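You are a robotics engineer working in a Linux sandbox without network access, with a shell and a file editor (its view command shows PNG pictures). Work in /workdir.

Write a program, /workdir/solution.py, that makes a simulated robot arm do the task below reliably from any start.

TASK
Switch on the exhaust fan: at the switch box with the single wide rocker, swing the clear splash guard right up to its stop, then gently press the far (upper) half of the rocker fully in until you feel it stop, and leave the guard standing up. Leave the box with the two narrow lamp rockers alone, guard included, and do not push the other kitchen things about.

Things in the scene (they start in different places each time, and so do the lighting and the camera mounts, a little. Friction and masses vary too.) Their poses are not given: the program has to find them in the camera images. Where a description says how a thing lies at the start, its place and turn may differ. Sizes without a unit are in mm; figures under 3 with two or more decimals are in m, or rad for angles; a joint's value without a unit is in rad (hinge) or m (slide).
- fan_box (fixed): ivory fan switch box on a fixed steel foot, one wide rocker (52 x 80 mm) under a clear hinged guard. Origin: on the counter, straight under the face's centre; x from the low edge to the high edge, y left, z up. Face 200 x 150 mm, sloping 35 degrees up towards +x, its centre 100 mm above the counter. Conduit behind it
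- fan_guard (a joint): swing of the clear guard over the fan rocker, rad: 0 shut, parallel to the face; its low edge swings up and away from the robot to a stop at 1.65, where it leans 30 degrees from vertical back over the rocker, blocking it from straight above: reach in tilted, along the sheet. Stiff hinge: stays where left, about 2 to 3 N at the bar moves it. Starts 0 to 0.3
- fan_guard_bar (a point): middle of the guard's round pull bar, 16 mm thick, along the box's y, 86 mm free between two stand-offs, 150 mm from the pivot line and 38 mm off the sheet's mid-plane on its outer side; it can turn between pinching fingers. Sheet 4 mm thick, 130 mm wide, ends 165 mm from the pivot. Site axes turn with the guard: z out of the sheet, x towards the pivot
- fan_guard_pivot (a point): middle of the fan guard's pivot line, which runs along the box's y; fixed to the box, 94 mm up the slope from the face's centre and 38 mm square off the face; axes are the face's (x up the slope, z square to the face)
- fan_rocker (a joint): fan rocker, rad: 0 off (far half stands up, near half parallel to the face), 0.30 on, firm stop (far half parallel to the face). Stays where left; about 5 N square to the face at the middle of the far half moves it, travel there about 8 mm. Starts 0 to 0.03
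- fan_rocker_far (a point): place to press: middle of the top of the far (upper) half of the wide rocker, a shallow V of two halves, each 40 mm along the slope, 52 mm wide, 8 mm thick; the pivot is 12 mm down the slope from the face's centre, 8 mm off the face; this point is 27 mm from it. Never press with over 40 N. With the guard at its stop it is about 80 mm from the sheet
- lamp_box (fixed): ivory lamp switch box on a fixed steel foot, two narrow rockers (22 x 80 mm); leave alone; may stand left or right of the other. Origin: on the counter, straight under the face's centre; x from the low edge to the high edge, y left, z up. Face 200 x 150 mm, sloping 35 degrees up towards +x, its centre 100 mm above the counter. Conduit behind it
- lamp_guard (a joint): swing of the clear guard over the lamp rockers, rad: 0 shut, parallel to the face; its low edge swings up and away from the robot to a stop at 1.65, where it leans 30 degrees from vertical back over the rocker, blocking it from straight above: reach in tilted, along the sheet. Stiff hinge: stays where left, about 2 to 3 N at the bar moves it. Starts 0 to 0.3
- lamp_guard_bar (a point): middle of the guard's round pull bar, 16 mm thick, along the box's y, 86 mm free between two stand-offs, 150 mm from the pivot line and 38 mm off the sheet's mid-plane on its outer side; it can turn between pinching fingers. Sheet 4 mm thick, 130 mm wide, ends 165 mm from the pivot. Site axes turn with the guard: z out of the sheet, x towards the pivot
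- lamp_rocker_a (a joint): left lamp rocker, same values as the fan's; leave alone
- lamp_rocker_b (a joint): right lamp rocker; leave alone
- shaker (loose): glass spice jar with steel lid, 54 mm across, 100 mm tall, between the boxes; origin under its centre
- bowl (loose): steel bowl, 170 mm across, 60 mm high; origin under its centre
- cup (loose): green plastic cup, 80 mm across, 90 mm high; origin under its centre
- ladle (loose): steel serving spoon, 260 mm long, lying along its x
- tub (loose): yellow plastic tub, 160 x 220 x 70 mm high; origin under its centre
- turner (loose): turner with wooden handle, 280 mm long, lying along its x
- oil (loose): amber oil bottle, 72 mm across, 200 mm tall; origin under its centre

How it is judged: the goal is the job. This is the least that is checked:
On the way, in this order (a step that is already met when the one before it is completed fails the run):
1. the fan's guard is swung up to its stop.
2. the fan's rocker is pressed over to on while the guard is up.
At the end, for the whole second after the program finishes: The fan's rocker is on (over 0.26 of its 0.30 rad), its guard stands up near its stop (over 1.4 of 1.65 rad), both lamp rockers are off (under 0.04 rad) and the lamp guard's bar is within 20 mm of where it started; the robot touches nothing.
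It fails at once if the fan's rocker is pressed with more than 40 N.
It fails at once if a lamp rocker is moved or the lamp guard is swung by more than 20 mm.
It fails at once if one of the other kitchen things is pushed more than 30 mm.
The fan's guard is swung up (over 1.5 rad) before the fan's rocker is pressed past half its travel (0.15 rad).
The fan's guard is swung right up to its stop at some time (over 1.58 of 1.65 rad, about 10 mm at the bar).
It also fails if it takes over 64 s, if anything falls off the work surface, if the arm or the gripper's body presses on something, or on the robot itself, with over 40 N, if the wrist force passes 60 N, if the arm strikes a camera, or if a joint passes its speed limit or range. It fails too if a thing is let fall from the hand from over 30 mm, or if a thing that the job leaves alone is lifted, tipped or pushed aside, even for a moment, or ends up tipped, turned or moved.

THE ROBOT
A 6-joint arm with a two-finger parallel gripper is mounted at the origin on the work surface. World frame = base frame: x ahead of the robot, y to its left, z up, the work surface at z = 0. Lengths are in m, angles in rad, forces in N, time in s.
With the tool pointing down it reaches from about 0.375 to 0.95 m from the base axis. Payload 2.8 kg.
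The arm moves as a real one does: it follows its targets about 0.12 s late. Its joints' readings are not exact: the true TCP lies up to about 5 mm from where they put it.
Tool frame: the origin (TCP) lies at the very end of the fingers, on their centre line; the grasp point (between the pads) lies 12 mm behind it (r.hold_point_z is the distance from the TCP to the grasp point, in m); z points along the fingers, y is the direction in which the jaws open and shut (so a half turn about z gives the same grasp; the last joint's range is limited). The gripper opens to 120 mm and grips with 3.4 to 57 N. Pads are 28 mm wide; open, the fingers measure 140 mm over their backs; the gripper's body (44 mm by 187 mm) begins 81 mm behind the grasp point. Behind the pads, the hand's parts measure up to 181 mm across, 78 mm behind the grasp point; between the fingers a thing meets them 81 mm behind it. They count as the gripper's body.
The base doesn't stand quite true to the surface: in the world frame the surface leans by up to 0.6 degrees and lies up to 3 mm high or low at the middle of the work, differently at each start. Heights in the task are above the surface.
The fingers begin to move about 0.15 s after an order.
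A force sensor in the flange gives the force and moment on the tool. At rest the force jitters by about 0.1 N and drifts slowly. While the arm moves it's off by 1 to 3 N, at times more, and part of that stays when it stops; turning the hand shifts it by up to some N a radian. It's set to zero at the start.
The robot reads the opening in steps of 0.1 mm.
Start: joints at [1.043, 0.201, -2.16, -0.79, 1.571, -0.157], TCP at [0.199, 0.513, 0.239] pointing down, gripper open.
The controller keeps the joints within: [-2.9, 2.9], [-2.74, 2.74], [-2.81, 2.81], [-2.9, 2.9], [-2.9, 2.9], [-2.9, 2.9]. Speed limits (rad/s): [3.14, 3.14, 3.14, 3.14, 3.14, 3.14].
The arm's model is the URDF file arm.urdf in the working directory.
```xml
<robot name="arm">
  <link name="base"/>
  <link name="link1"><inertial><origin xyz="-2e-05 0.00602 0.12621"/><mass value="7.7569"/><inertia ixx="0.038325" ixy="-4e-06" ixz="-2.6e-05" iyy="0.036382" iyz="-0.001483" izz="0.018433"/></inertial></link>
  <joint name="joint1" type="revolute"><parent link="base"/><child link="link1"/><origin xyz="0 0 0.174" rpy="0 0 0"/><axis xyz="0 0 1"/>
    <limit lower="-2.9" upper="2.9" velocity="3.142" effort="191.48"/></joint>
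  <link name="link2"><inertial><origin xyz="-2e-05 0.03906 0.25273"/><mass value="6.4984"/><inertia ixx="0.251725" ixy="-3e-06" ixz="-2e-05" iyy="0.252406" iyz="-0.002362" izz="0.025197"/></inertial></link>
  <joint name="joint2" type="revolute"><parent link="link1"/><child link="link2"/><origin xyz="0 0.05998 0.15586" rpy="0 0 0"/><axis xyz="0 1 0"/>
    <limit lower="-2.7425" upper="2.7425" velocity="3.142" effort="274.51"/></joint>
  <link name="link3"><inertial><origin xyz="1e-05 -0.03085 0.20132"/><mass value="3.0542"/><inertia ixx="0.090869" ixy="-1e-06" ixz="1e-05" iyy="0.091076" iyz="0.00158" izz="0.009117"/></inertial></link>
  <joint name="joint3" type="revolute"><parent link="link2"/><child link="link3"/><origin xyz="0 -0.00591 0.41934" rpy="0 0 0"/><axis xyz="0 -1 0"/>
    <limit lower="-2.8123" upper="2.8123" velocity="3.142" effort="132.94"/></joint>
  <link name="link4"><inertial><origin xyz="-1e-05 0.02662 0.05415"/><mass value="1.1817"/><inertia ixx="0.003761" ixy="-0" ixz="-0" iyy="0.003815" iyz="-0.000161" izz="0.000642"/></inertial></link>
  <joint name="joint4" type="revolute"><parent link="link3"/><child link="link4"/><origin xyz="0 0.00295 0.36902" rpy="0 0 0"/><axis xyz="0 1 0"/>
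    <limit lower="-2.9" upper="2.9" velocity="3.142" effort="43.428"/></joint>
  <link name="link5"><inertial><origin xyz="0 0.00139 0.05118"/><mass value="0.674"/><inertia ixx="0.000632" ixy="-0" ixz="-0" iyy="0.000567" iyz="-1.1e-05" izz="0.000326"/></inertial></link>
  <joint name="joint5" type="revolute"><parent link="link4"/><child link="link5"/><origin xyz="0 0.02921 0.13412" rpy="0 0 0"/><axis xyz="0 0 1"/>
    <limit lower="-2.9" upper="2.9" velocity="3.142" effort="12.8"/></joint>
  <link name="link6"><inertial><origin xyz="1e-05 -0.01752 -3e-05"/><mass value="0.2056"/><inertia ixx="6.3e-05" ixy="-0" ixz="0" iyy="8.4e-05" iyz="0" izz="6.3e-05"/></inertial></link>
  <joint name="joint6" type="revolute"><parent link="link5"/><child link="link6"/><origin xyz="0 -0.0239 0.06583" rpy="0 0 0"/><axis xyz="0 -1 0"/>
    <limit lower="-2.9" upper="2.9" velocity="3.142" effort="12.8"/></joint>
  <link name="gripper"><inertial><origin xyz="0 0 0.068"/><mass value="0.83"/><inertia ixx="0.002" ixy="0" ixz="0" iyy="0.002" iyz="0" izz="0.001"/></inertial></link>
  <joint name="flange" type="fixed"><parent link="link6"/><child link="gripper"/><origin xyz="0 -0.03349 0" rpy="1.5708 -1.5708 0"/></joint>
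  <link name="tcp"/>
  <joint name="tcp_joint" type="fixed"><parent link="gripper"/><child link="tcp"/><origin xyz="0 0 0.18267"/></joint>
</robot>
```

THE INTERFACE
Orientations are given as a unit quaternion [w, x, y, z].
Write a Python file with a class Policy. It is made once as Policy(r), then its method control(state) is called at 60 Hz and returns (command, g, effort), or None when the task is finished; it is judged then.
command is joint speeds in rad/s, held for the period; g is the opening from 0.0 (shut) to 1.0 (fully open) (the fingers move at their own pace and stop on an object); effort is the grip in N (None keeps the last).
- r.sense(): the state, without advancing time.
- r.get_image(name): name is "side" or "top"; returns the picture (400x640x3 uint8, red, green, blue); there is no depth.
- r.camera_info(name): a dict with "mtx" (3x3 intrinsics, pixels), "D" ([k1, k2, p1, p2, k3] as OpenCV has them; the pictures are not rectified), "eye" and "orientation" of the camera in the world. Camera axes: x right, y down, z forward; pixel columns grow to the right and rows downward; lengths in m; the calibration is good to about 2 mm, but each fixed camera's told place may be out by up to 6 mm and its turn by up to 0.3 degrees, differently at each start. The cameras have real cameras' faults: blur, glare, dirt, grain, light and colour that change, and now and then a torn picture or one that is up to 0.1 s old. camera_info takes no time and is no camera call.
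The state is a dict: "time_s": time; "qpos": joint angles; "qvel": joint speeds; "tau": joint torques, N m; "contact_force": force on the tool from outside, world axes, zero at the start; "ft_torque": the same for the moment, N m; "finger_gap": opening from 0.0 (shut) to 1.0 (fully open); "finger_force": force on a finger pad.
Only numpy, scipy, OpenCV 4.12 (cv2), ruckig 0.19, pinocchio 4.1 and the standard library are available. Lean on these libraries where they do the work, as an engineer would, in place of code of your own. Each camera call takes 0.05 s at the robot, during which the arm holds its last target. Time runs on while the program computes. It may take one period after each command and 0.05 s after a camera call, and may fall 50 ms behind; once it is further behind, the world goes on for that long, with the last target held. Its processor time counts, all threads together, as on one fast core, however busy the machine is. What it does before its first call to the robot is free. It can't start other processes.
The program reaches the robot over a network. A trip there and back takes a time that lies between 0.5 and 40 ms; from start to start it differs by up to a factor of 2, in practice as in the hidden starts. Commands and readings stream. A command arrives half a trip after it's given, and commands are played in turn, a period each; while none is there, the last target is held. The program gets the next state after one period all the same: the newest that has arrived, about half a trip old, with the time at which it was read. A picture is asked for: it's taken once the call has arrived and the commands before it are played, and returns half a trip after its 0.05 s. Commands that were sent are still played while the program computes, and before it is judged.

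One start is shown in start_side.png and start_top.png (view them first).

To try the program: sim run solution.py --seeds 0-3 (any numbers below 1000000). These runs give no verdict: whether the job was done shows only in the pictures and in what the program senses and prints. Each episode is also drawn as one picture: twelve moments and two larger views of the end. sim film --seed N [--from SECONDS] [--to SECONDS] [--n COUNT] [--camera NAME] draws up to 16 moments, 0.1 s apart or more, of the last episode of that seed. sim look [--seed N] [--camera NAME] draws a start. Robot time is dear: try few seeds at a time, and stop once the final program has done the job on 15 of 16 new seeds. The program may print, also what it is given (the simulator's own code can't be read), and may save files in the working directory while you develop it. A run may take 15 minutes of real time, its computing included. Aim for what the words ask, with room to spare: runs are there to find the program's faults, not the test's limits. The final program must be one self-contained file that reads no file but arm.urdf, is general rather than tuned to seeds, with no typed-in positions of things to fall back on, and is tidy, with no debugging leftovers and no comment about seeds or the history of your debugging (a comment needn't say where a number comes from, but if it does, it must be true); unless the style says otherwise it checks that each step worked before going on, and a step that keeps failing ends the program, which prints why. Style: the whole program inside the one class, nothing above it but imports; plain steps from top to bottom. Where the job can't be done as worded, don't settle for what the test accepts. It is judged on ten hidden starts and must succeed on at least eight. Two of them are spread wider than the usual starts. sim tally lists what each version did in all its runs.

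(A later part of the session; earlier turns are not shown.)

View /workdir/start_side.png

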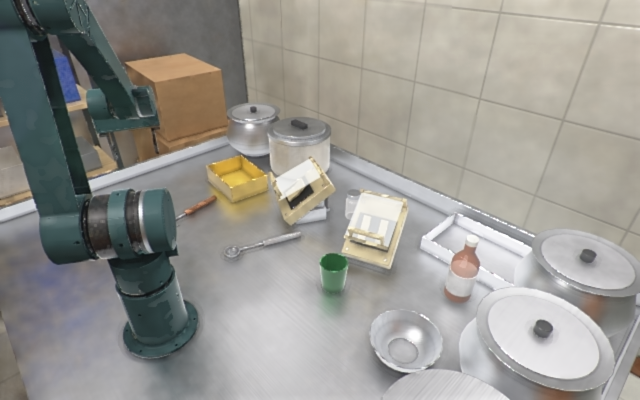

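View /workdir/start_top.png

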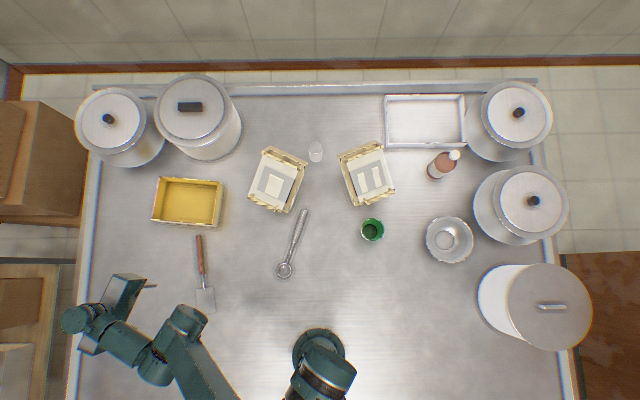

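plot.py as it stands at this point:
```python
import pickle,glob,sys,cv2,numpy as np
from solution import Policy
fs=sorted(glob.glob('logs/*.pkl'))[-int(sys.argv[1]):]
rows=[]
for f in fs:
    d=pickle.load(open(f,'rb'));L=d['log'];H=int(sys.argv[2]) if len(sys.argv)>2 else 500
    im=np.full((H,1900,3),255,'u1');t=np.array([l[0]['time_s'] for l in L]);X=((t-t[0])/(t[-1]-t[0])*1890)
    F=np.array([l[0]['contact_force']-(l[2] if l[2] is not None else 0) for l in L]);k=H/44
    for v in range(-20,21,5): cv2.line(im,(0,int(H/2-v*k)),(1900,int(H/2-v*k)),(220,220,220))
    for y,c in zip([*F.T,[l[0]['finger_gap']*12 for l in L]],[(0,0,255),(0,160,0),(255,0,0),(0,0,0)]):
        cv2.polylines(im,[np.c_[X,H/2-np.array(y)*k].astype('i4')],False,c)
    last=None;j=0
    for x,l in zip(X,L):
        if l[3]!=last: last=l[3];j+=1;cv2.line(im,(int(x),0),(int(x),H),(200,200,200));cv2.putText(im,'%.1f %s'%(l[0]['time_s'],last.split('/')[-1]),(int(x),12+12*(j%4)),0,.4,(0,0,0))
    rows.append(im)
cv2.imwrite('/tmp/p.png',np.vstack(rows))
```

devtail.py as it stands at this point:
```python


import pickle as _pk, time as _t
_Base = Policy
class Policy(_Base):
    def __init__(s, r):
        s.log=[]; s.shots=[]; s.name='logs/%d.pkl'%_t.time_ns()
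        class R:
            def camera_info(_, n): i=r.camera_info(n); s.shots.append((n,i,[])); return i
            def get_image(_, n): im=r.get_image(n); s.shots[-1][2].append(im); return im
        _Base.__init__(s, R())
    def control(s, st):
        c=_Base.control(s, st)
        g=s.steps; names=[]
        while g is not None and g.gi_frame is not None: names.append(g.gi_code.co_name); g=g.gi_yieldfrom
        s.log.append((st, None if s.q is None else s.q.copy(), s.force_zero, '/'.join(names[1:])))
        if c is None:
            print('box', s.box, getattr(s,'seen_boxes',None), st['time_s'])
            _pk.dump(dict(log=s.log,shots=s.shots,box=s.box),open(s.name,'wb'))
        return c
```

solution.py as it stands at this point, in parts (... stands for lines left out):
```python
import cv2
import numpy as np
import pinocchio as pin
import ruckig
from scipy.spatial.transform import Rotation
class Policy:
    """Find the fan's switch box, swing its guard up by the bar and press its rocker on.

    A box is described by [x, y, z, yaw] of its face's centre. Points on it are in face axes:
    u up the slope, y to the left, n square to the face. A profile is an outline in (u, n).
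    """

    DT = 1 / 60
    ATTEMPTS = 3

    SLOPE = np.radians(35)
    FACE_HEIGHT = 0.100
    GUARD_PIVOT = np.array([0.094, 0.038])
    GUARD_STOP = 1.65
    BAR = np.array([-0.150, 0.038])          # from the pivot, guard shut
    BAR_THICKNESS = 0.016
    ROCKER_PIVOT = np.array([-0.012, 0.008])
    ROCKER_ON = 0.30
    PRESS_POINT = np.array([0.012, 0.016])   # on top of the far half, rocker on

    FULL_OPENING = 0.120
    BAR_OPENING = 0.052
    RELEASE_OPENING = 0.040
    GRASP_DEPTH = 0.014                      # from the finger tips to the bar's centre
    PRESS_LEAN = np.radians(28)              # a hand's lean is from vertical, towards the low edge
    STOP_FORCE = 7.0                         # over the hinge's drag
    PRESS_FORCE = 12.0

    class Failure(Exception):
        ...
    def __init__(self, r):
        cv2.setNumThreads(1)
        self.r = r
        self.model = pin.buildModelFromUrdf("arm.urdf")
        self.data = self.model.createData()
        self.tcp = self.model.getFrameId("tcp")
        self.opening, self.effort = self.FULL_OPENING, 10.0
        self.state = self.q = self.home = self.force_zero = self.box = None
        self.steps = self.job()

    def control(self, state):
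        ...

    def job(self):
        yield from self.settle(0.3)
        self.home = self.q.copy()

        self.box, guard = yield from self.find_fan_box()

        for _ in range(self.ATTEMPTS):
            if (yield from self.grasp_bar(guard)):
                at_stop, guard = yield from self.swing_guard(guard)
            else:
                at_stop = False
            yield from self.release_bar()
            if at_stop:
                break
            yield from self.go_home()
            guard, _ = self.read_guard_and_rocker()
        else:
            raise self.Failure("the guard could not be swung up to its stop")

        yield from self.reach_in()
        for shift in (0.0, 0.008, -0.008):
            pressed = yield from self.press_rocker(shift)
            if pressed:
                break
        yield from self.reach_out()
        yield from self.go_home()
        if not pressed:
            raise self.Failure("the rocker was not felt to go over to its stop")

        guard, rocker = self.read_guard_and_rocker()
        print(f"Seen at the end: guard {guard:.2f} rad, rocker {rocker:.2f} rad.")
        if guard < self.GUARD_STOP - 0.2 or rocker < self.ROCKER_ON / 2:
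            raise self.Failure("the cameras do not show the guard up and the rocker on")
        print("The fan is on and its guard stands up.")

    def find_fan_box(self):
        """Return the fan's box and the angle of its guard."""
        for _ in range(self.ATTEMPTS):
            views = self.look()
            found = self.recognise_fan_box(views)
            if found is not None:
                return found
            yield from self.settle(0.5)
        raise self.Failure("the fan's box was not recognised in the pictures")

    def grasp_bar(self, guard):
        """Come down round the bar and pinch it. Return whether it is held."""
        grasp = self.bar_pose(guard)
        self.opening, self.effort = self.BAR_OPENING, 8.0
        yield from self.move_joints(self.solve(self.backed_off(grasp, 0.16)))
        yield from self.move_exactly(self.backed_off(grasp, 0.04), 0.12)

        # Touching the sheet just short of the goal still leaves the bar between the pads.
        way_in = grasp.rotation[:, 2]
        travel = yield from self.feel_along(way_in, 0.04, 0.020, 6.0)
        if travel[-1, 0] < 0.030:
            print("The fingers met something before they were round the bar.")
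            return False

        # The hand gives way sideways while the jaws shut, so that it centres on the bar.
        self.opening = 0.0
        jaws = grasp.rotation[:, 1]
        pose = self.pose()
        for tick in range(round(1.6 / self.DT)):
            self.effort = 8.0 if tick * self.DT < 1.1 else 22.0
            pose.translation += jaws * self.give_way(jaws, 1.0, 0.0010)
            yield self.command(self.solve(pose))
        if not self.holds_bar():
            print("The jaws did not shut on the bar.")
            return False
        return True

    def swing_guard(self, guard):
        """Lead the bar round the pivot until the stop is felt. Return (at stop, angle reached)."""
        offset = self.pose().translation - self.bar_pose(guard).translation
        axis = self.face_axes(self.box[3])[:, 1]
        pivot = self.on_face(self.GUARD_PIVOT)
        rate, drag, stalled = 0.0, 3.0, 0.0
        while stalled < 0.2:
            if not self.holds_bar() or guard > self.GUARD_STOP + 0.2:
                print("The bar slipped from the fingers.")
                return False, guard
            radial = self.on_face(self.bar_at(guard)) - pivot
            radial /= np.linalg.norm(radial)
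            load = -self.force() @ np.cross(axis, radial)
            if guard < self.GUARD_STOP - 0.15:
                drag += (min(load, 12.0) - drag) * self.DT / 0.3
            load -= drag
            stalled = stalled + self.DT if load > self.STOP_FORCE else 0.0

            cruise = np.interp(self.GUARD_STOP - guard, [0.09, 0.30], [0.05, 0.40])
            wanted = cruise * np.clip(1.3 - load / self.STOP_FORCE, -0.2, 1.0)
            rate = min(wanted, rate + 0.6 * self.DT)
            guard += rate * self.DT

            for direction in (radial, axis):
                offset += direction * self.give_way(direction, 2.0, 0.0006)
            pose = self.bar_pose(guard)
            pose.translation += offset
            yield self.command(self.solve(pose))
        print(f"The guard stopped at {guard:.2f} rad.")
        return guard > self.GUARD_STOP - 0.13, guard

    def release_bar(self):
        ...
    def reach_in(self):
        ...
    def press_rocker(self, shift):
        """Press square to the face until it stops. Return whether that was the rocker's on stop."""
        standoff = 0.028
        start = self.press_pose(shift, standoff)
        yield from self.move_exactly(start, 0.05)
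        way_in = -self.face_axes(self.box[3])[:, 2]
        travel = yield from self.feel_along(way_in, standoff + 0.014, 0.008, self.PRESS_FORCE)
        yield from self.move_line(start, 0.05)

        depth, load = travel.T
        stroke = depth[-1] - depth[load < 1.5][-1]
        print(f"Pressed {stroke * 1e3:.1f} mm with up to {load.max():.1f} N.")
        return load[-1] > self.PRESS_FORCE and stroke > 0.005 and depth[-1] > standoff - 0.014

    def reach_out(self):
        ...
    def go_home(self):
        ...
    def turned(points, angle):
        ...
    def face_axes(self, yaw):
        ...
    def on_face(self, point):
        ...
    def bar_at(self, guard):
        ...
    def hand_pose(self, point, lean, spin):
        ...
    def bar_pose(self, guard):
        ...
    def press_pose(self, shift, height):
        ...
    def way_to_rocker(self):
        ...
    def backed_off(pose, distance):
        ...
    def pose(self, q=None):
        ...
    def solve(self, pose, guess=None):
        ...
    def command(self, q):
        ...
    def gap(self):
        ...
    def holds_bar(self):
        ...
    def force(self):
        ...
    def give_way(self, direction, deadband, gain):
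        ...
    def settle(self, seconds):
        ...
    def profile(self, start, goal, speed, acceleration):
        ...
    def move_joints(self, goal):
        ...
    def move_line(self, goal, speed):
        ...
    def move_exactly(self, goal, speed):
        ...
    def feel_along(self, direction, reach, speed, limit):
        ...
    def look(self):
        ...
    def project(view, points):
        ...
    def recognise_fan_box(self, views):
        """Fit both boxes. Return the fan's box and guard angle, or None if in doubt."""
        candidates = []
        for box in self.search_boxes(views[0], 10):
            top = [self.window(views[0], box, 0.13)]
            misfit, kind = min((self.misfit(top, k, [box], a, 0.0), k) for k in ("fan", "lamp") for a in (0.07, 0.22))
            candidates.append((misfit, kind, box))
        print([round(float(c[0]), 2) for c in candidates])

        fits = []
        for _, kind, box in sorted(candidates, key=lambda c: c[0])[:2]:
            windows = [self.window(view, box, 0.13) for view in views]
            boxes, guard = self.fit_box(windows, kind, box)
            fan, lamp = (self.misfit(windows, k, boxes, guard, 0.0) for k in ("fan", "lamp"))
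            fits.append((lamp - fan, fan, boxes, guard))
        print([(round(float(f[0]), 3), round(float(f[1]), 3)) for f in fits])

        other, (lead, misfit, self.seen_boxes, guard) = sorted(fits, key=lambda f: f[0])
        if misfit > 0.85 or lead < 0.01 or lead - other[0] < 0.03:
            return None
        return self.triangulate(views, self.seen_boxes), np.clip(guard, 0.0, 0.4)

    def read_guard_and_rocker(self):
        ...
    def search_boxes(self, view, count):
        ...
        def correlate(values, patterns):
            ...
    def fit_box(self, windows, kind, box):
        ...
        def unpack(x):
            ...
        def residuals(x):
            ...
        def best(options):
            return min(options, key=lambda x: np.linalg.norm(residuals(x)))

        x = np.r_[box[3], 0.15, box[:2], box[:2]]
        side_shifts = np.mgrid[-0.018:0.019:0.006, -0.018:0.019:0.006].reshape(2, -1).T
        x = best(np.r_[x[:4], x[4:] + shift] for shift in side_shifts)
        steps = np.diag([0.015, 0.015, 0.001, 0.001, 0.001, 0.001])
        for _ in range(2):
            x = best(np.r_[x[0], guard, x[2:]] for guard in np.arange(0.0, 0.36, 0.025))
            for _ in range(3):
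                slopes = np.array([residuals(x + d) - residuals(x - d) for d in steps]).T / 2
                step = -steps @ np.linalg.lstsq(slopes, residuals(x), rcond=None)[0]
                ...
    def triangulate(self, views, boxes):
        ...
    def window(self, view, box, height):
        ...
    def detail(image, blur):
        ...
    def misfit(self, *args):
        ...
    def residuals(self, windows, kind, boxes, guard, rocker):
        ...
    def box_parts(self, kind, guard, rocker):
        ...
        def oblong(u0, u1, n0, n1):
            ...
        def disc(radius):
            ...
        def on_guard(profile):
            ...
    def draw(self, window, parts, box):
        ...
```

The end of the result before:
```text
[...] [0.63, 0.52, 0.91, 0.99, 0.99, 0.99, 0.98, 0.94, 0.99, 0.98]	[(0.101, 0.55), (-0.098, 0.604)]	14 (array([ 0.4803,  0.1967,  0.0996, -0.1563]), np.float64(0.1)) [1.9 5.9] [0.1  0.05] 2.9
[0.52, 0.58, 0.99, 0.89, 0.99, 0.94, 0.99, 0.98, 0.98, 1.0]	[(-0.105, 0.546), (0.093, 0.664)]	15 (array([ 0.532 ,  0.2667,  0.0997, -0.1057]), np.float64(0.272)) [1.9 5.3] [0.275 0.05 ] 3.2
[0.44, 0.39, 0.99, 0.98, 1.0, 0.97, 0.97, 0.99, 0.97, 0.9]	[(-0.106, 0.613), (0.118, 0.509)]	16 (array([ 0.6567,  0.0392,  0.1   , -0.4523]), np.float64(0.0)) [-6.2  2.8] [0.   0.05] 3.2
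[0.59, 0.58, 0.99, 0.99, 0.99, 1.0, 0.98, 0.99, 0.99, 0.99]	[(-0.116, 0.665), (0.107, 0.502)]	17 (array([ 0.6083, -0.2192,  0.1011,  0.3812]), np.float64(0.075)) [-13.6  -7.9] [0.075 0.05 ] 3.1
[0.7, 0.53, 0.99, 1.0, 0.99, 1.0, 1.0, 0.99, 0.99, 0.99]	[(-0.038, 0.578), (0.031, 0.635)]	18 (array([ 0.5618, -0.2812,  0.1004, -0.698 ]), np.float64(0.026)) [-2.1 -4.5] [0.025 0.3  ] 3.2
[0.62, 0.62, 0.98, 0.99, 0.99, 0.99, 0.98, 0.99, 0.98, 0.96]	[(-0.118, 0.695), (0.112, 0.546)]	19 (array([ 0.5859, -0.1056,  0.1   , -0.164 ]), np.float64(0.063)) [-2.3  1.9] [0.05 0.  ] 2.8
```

```bash
cd /workdir; cat solution.py devtail.py > dev.py; for s in 14 18 5 4; do sim run dev.py --seeds $s; done; python3 plot.py 4 400
```

View /tmp/p.png

```text
seed 14: ran (40.47 s, 2.97 s of it while the program computed)
  peaks (forces smoothed over 0.04 s; joint_speed as a share of its limit): {'wrist_N': 14.48, 'joint_speed': 0.48}
  printed:
    [0.63, 0.52, 0.91, 0.94, 0.99, 0.98, 0.99, 0.99, 0.98, 0.99]
    [(0.103, 0.551), (-0.095, 0.603)]
    The guard stopped at 1.64 rad.
    Pressed 11.3 mm with up to 13.8 N.
    Seen at the end: guard 1.65 rad, rocker 0.30 rad.
    The fan is on and its guard stands up.
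    box [ 0.48030636  0.19663005  0.09958719 -0.15647148] [array([ 0.48021368,  0.19806844,  0.1       , -0.15647148]), array([ 0.47825965,  0.1921335 ,  0.1       , -0.15647148])] 38.2583
seed 14 drawn, picture: /workdir/pics/film_22_14.png
1 run
seed 18: ran (42.07 s, 3.08 s of it while the program computed)
  peaks (forces smoothed over 0.04 s; joint_speed as a share of its limit): {'wrist_N': 14.31, 'joint_speed': 0.39}
  printed:
    [0.7, 0.54, 0.99, 1.0, 0.99, 1.0, 1.0, 0.99, 0.99, 0.99]
    [(-0.037, 0.579), (0.03, 0.635)]
    The guard stopped at 1.65 rad.
    Pressed 11.2 mm with up to 14.2 N.
    Seen at the end: guard 1.65 rad, rocker 0.30 rad.
    The fan is on and its guard stands up.
    box [ 0.56173459 -0.28115968  0.10045813 -0.6955783 ] [array([ 0.56144198, -0.28289403,  0.1       , -0.6955783 ]), array([ 0.56436561, -0.27821966,  0.1       , -0.6955783 ])] 39.825
seed 18 drawn, picture: /workdir/pics/film_23_18.png
1 run
seed 5: ran (43.07 s, 2.9 s of it while the program computed)
  peaks (forces smoothed over 0.04 s; joint_speed as a share of its limit): {'wrist_N': 15.32, 'joint_speed': 0.39}
  printed:
    [0.52, 0.67, 0.99, 0.99, 0.99, 0.99, 0.99, 0.99, 0.98, 0.91]
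    [(0.121, 0.501), (-0.069, 0.778)]
    The guard stopped at 1.72 rad.
    Pressed 11.9 mm with up to 14.2 N.
    Seen at the end: guard 1.65 rad, rocker 0.30 rad.
    The fan is on and its guard stands up.
    box [ 0.59971276 -0.18578866  0.10023023 -0.30513447] [array([ 0.59989852, -0.18688541,  0.1       , -0.30513447]), array([ 0.60068121, -0.18395668,  0.1       , -0.30513447])] 40.8
seed 5 drawn, picture: /workdir/pics/film_24_5.png
1 run
seed 4: ran (42.6 s, 3.0 s of it while the program computed)
  peaks (forces smoothed over 0.04 s; joint_speed as a share of its limit): {'wrist_N': 15.18, 'joint_speed': 0.42}
  printed:
    [0.54, 0.44, 0.98, 0.98, 0.99, 1.0, 0.99, 1.0, 0.96, 0.98]
    [(-0.066, 0.525), (0.063, 0.586)]
    The guard stopped at 1.71 rad.
    Pressed 10.8 mm with up to 14.6 N.
    Seen at the end: guard 1.65 rad, rocker 0.30 rad.
    The fan is on and its guard stands up.
    box [ 0.54394203 -0.24508988  0.09992672 -0.43576933] [array([ 0.54296114, -0.24385577,  0.1       , -0.43576933]), array([ 0.54486202, -0.24621091,  0.1       , -0.43576933])] 40.2667
seed 4 drawn, picture: /workdir/pics/film_25_4.png
1 run
```

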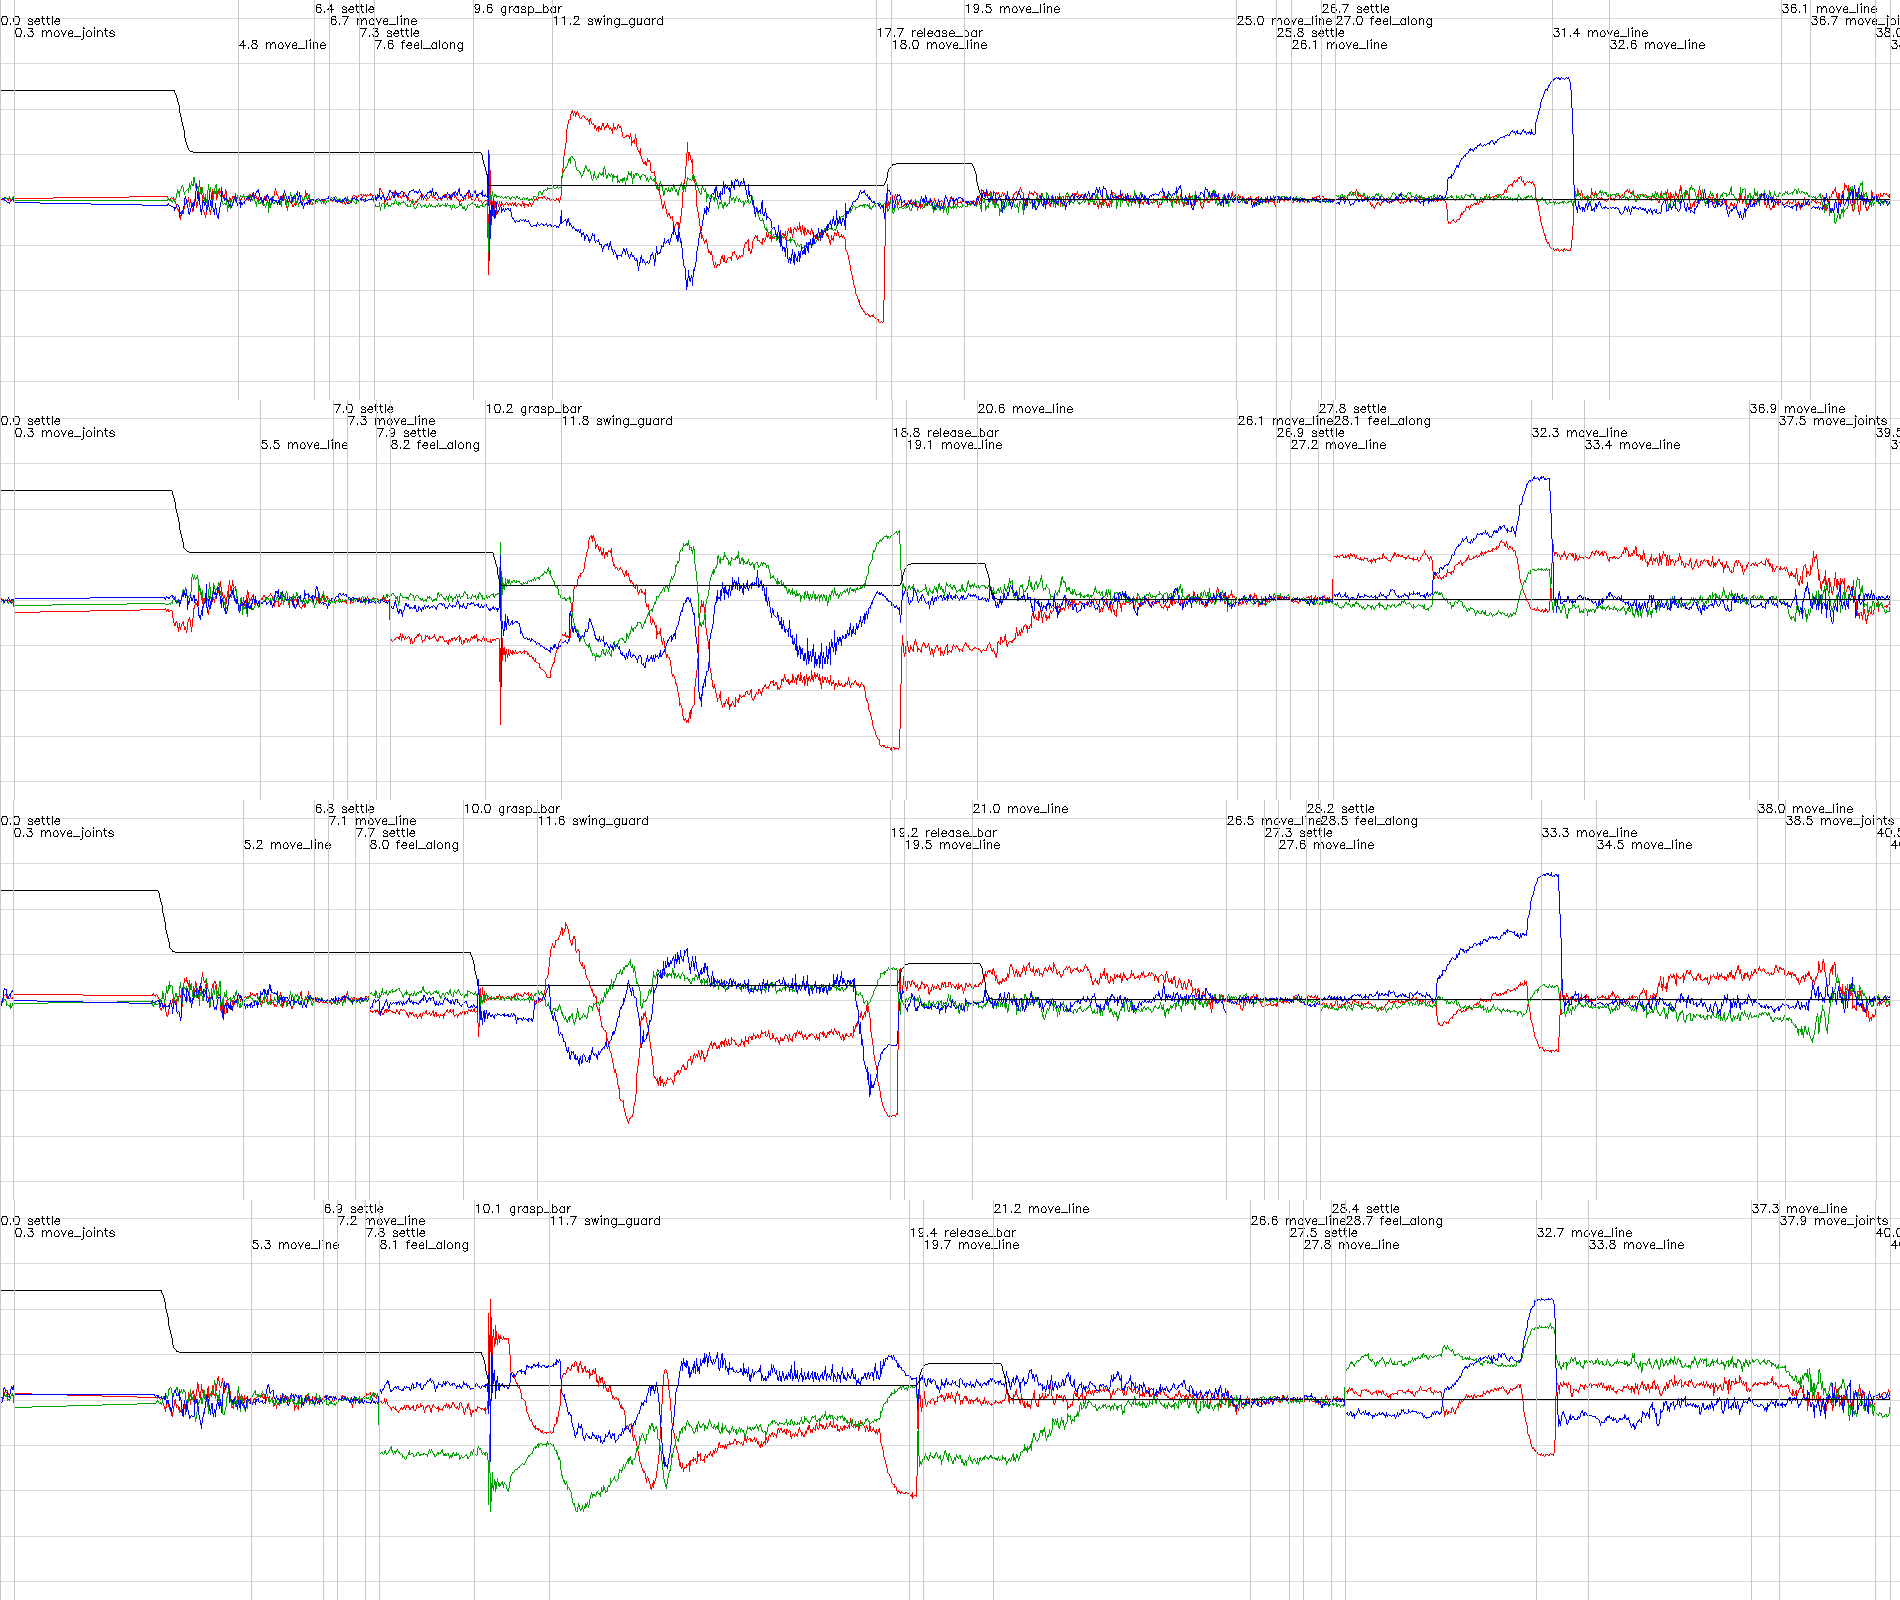

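```bash
cd /workdir; python3 - <<'E'
s=open('solution.py').read()
def rep(a,b):
    global s
    assert s.count(a)==1,a
    s=s.replace(a,b)
rep('''        print([round(float(c[0]), 2) for c in candidates])
''','')
rep('''        print([(round(float(f[0]), 3), round(float(f[1]), 3)) for f in fits])
''','')
rep('''    BAR_OPENING = 0.052
''','''    BAR_OPENINGS = (0.052, 0.070, 0.085)     # wider at each new attempt
''')
rep('''    ATTEMPTS = 3
''','')
rep('''        for _ in range(self.ATTEMPTS):
            if (yield from self.grasp_bar(guard)):
                at_stop, guard = yield from self.swing_guard(guard)
            else:
                at_stop = False
            yield from self.release_bar()
''','''        for opening in self.BAR_OPENINGS:
            held = yield from self.grasp_bar(guard, opening)
            at_stop = held and (yield from self.swing_guard(guard))
            yield from self.release_bar()
''')
rep('''        for _ in range(self.ATTEMPTS):
            views = self.look()
            found = self.recognise_fan_box(views)
''','''        for _ in range(3):
            found = self.recognise_fan_box(self.look())
''')
rep('def grasp_bar(self, guard):','def grasp_bar(self, guard, opening):')
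rep('self.BAR_OPENING, 8.0','opening, 8.0')
rep('Return (at stop, angle reached).','Return whether it was.')
rep('return False, guard','return False')
rep('return guard > self.GUARD_STOP - 0.13, guard','return guard > self.GUARD_STOP - 0.13')
rep('''        print(f"The guard stopped at {guard:.2f} rad.")''','''        print(f"The guard stopped at about {guard:.2f} rad.")''')
rep('stroke > 0.005','stroke > 0.007')
rep('''        self.state = self.q = self.home = self.force_zero = self.box = None
''','''        self.state = self.home = self.force_zero = None
        self.q = None            # the joint targets
        self.box = None          # the fan's box
        self.seen_boxes = None   # the same, as each camera places it
''')
rep('''        other, (lead, misfit''','''        # The lead is how much better one wide rocker fits than two narrow ones.
        other, (lead, misfit''')
open('solution.py','w').write(s)
E
sed -i 's/s.q.copy(), s.force_zero,/s.q.copy(), None if s.force_zero is None else s.force_zero.copy(),/' devtail.py
for e in "a 0.010,0.008,-0.004 20" "b -0.026,0.0,0.0 21"; do set -- $e
(cat solution.py devtail.py; echo "    def triangulate(s,*a): return _Base.triangulate(s,*a)+np.array([$2,0])") > dev_$1.py; sim run dev_$1.py --seeds $3; done; python3 plot.py 2 400
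```

View /tmp/p.png

View /workdir/pics/film_23_18.png

View /workdir/pics/film_22_14.png

```text
seed 20: ran (39.0 s, 2.93 s of it while the program computed)
  peaks (forces smoothed over 0.04 s; joint_speed as a share of its limit): {'wrist_N': 19.66, 'joint_speed': 0.38}
  printed:
    The guard stopped at about 1.62 rad.
    Pressed 11.1 mm with up to 14.1 N.
    Seen at the end: guard 1.65 rad, rocker 0.25 rad.
    The fan is on and its guard stands up.
    box [ 0.67989619  0.08702965  0.09620169 -0.53643626] [array([ 0.67086295,  0.07771487,  0.1       , -0.53643626]), array([ 0.6700431 ,  0.08133928,  0.1       , -0.53643626])] 36.7833
seed 20 drawn, picture: /workdir/pics/film_26_20.png
1 run
seed 21: ran (58.91 s, 3.63 s of it while the program computed)
  peaks (forces smoothed over 0.04 s; joint_speed as a share of its limit): {'wrist_N': 16.35, 'joint_speed': 0.38}
  printed:
    The jaws did not shut on the bar.
    The guard stopped at about 1.69 rad.
    Pressed 7.1 mm with up to 14.7 N.
    Seen at the end: guard 1.65 rad, rocker 0.30 rad.
    The fan is on and its guard stands up.
    box [0.62666948 0.14829842 0.09883201 0.17219907] [array([0.65597771, 0.14979585, 0.1       , 0.17219907]), array([0.64126352, 0.13807921, 0.1       , 0.17219907])] 56.6417
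seed 21 drawn, picture: /workdir/pics/film_27_21.png
1 run
```

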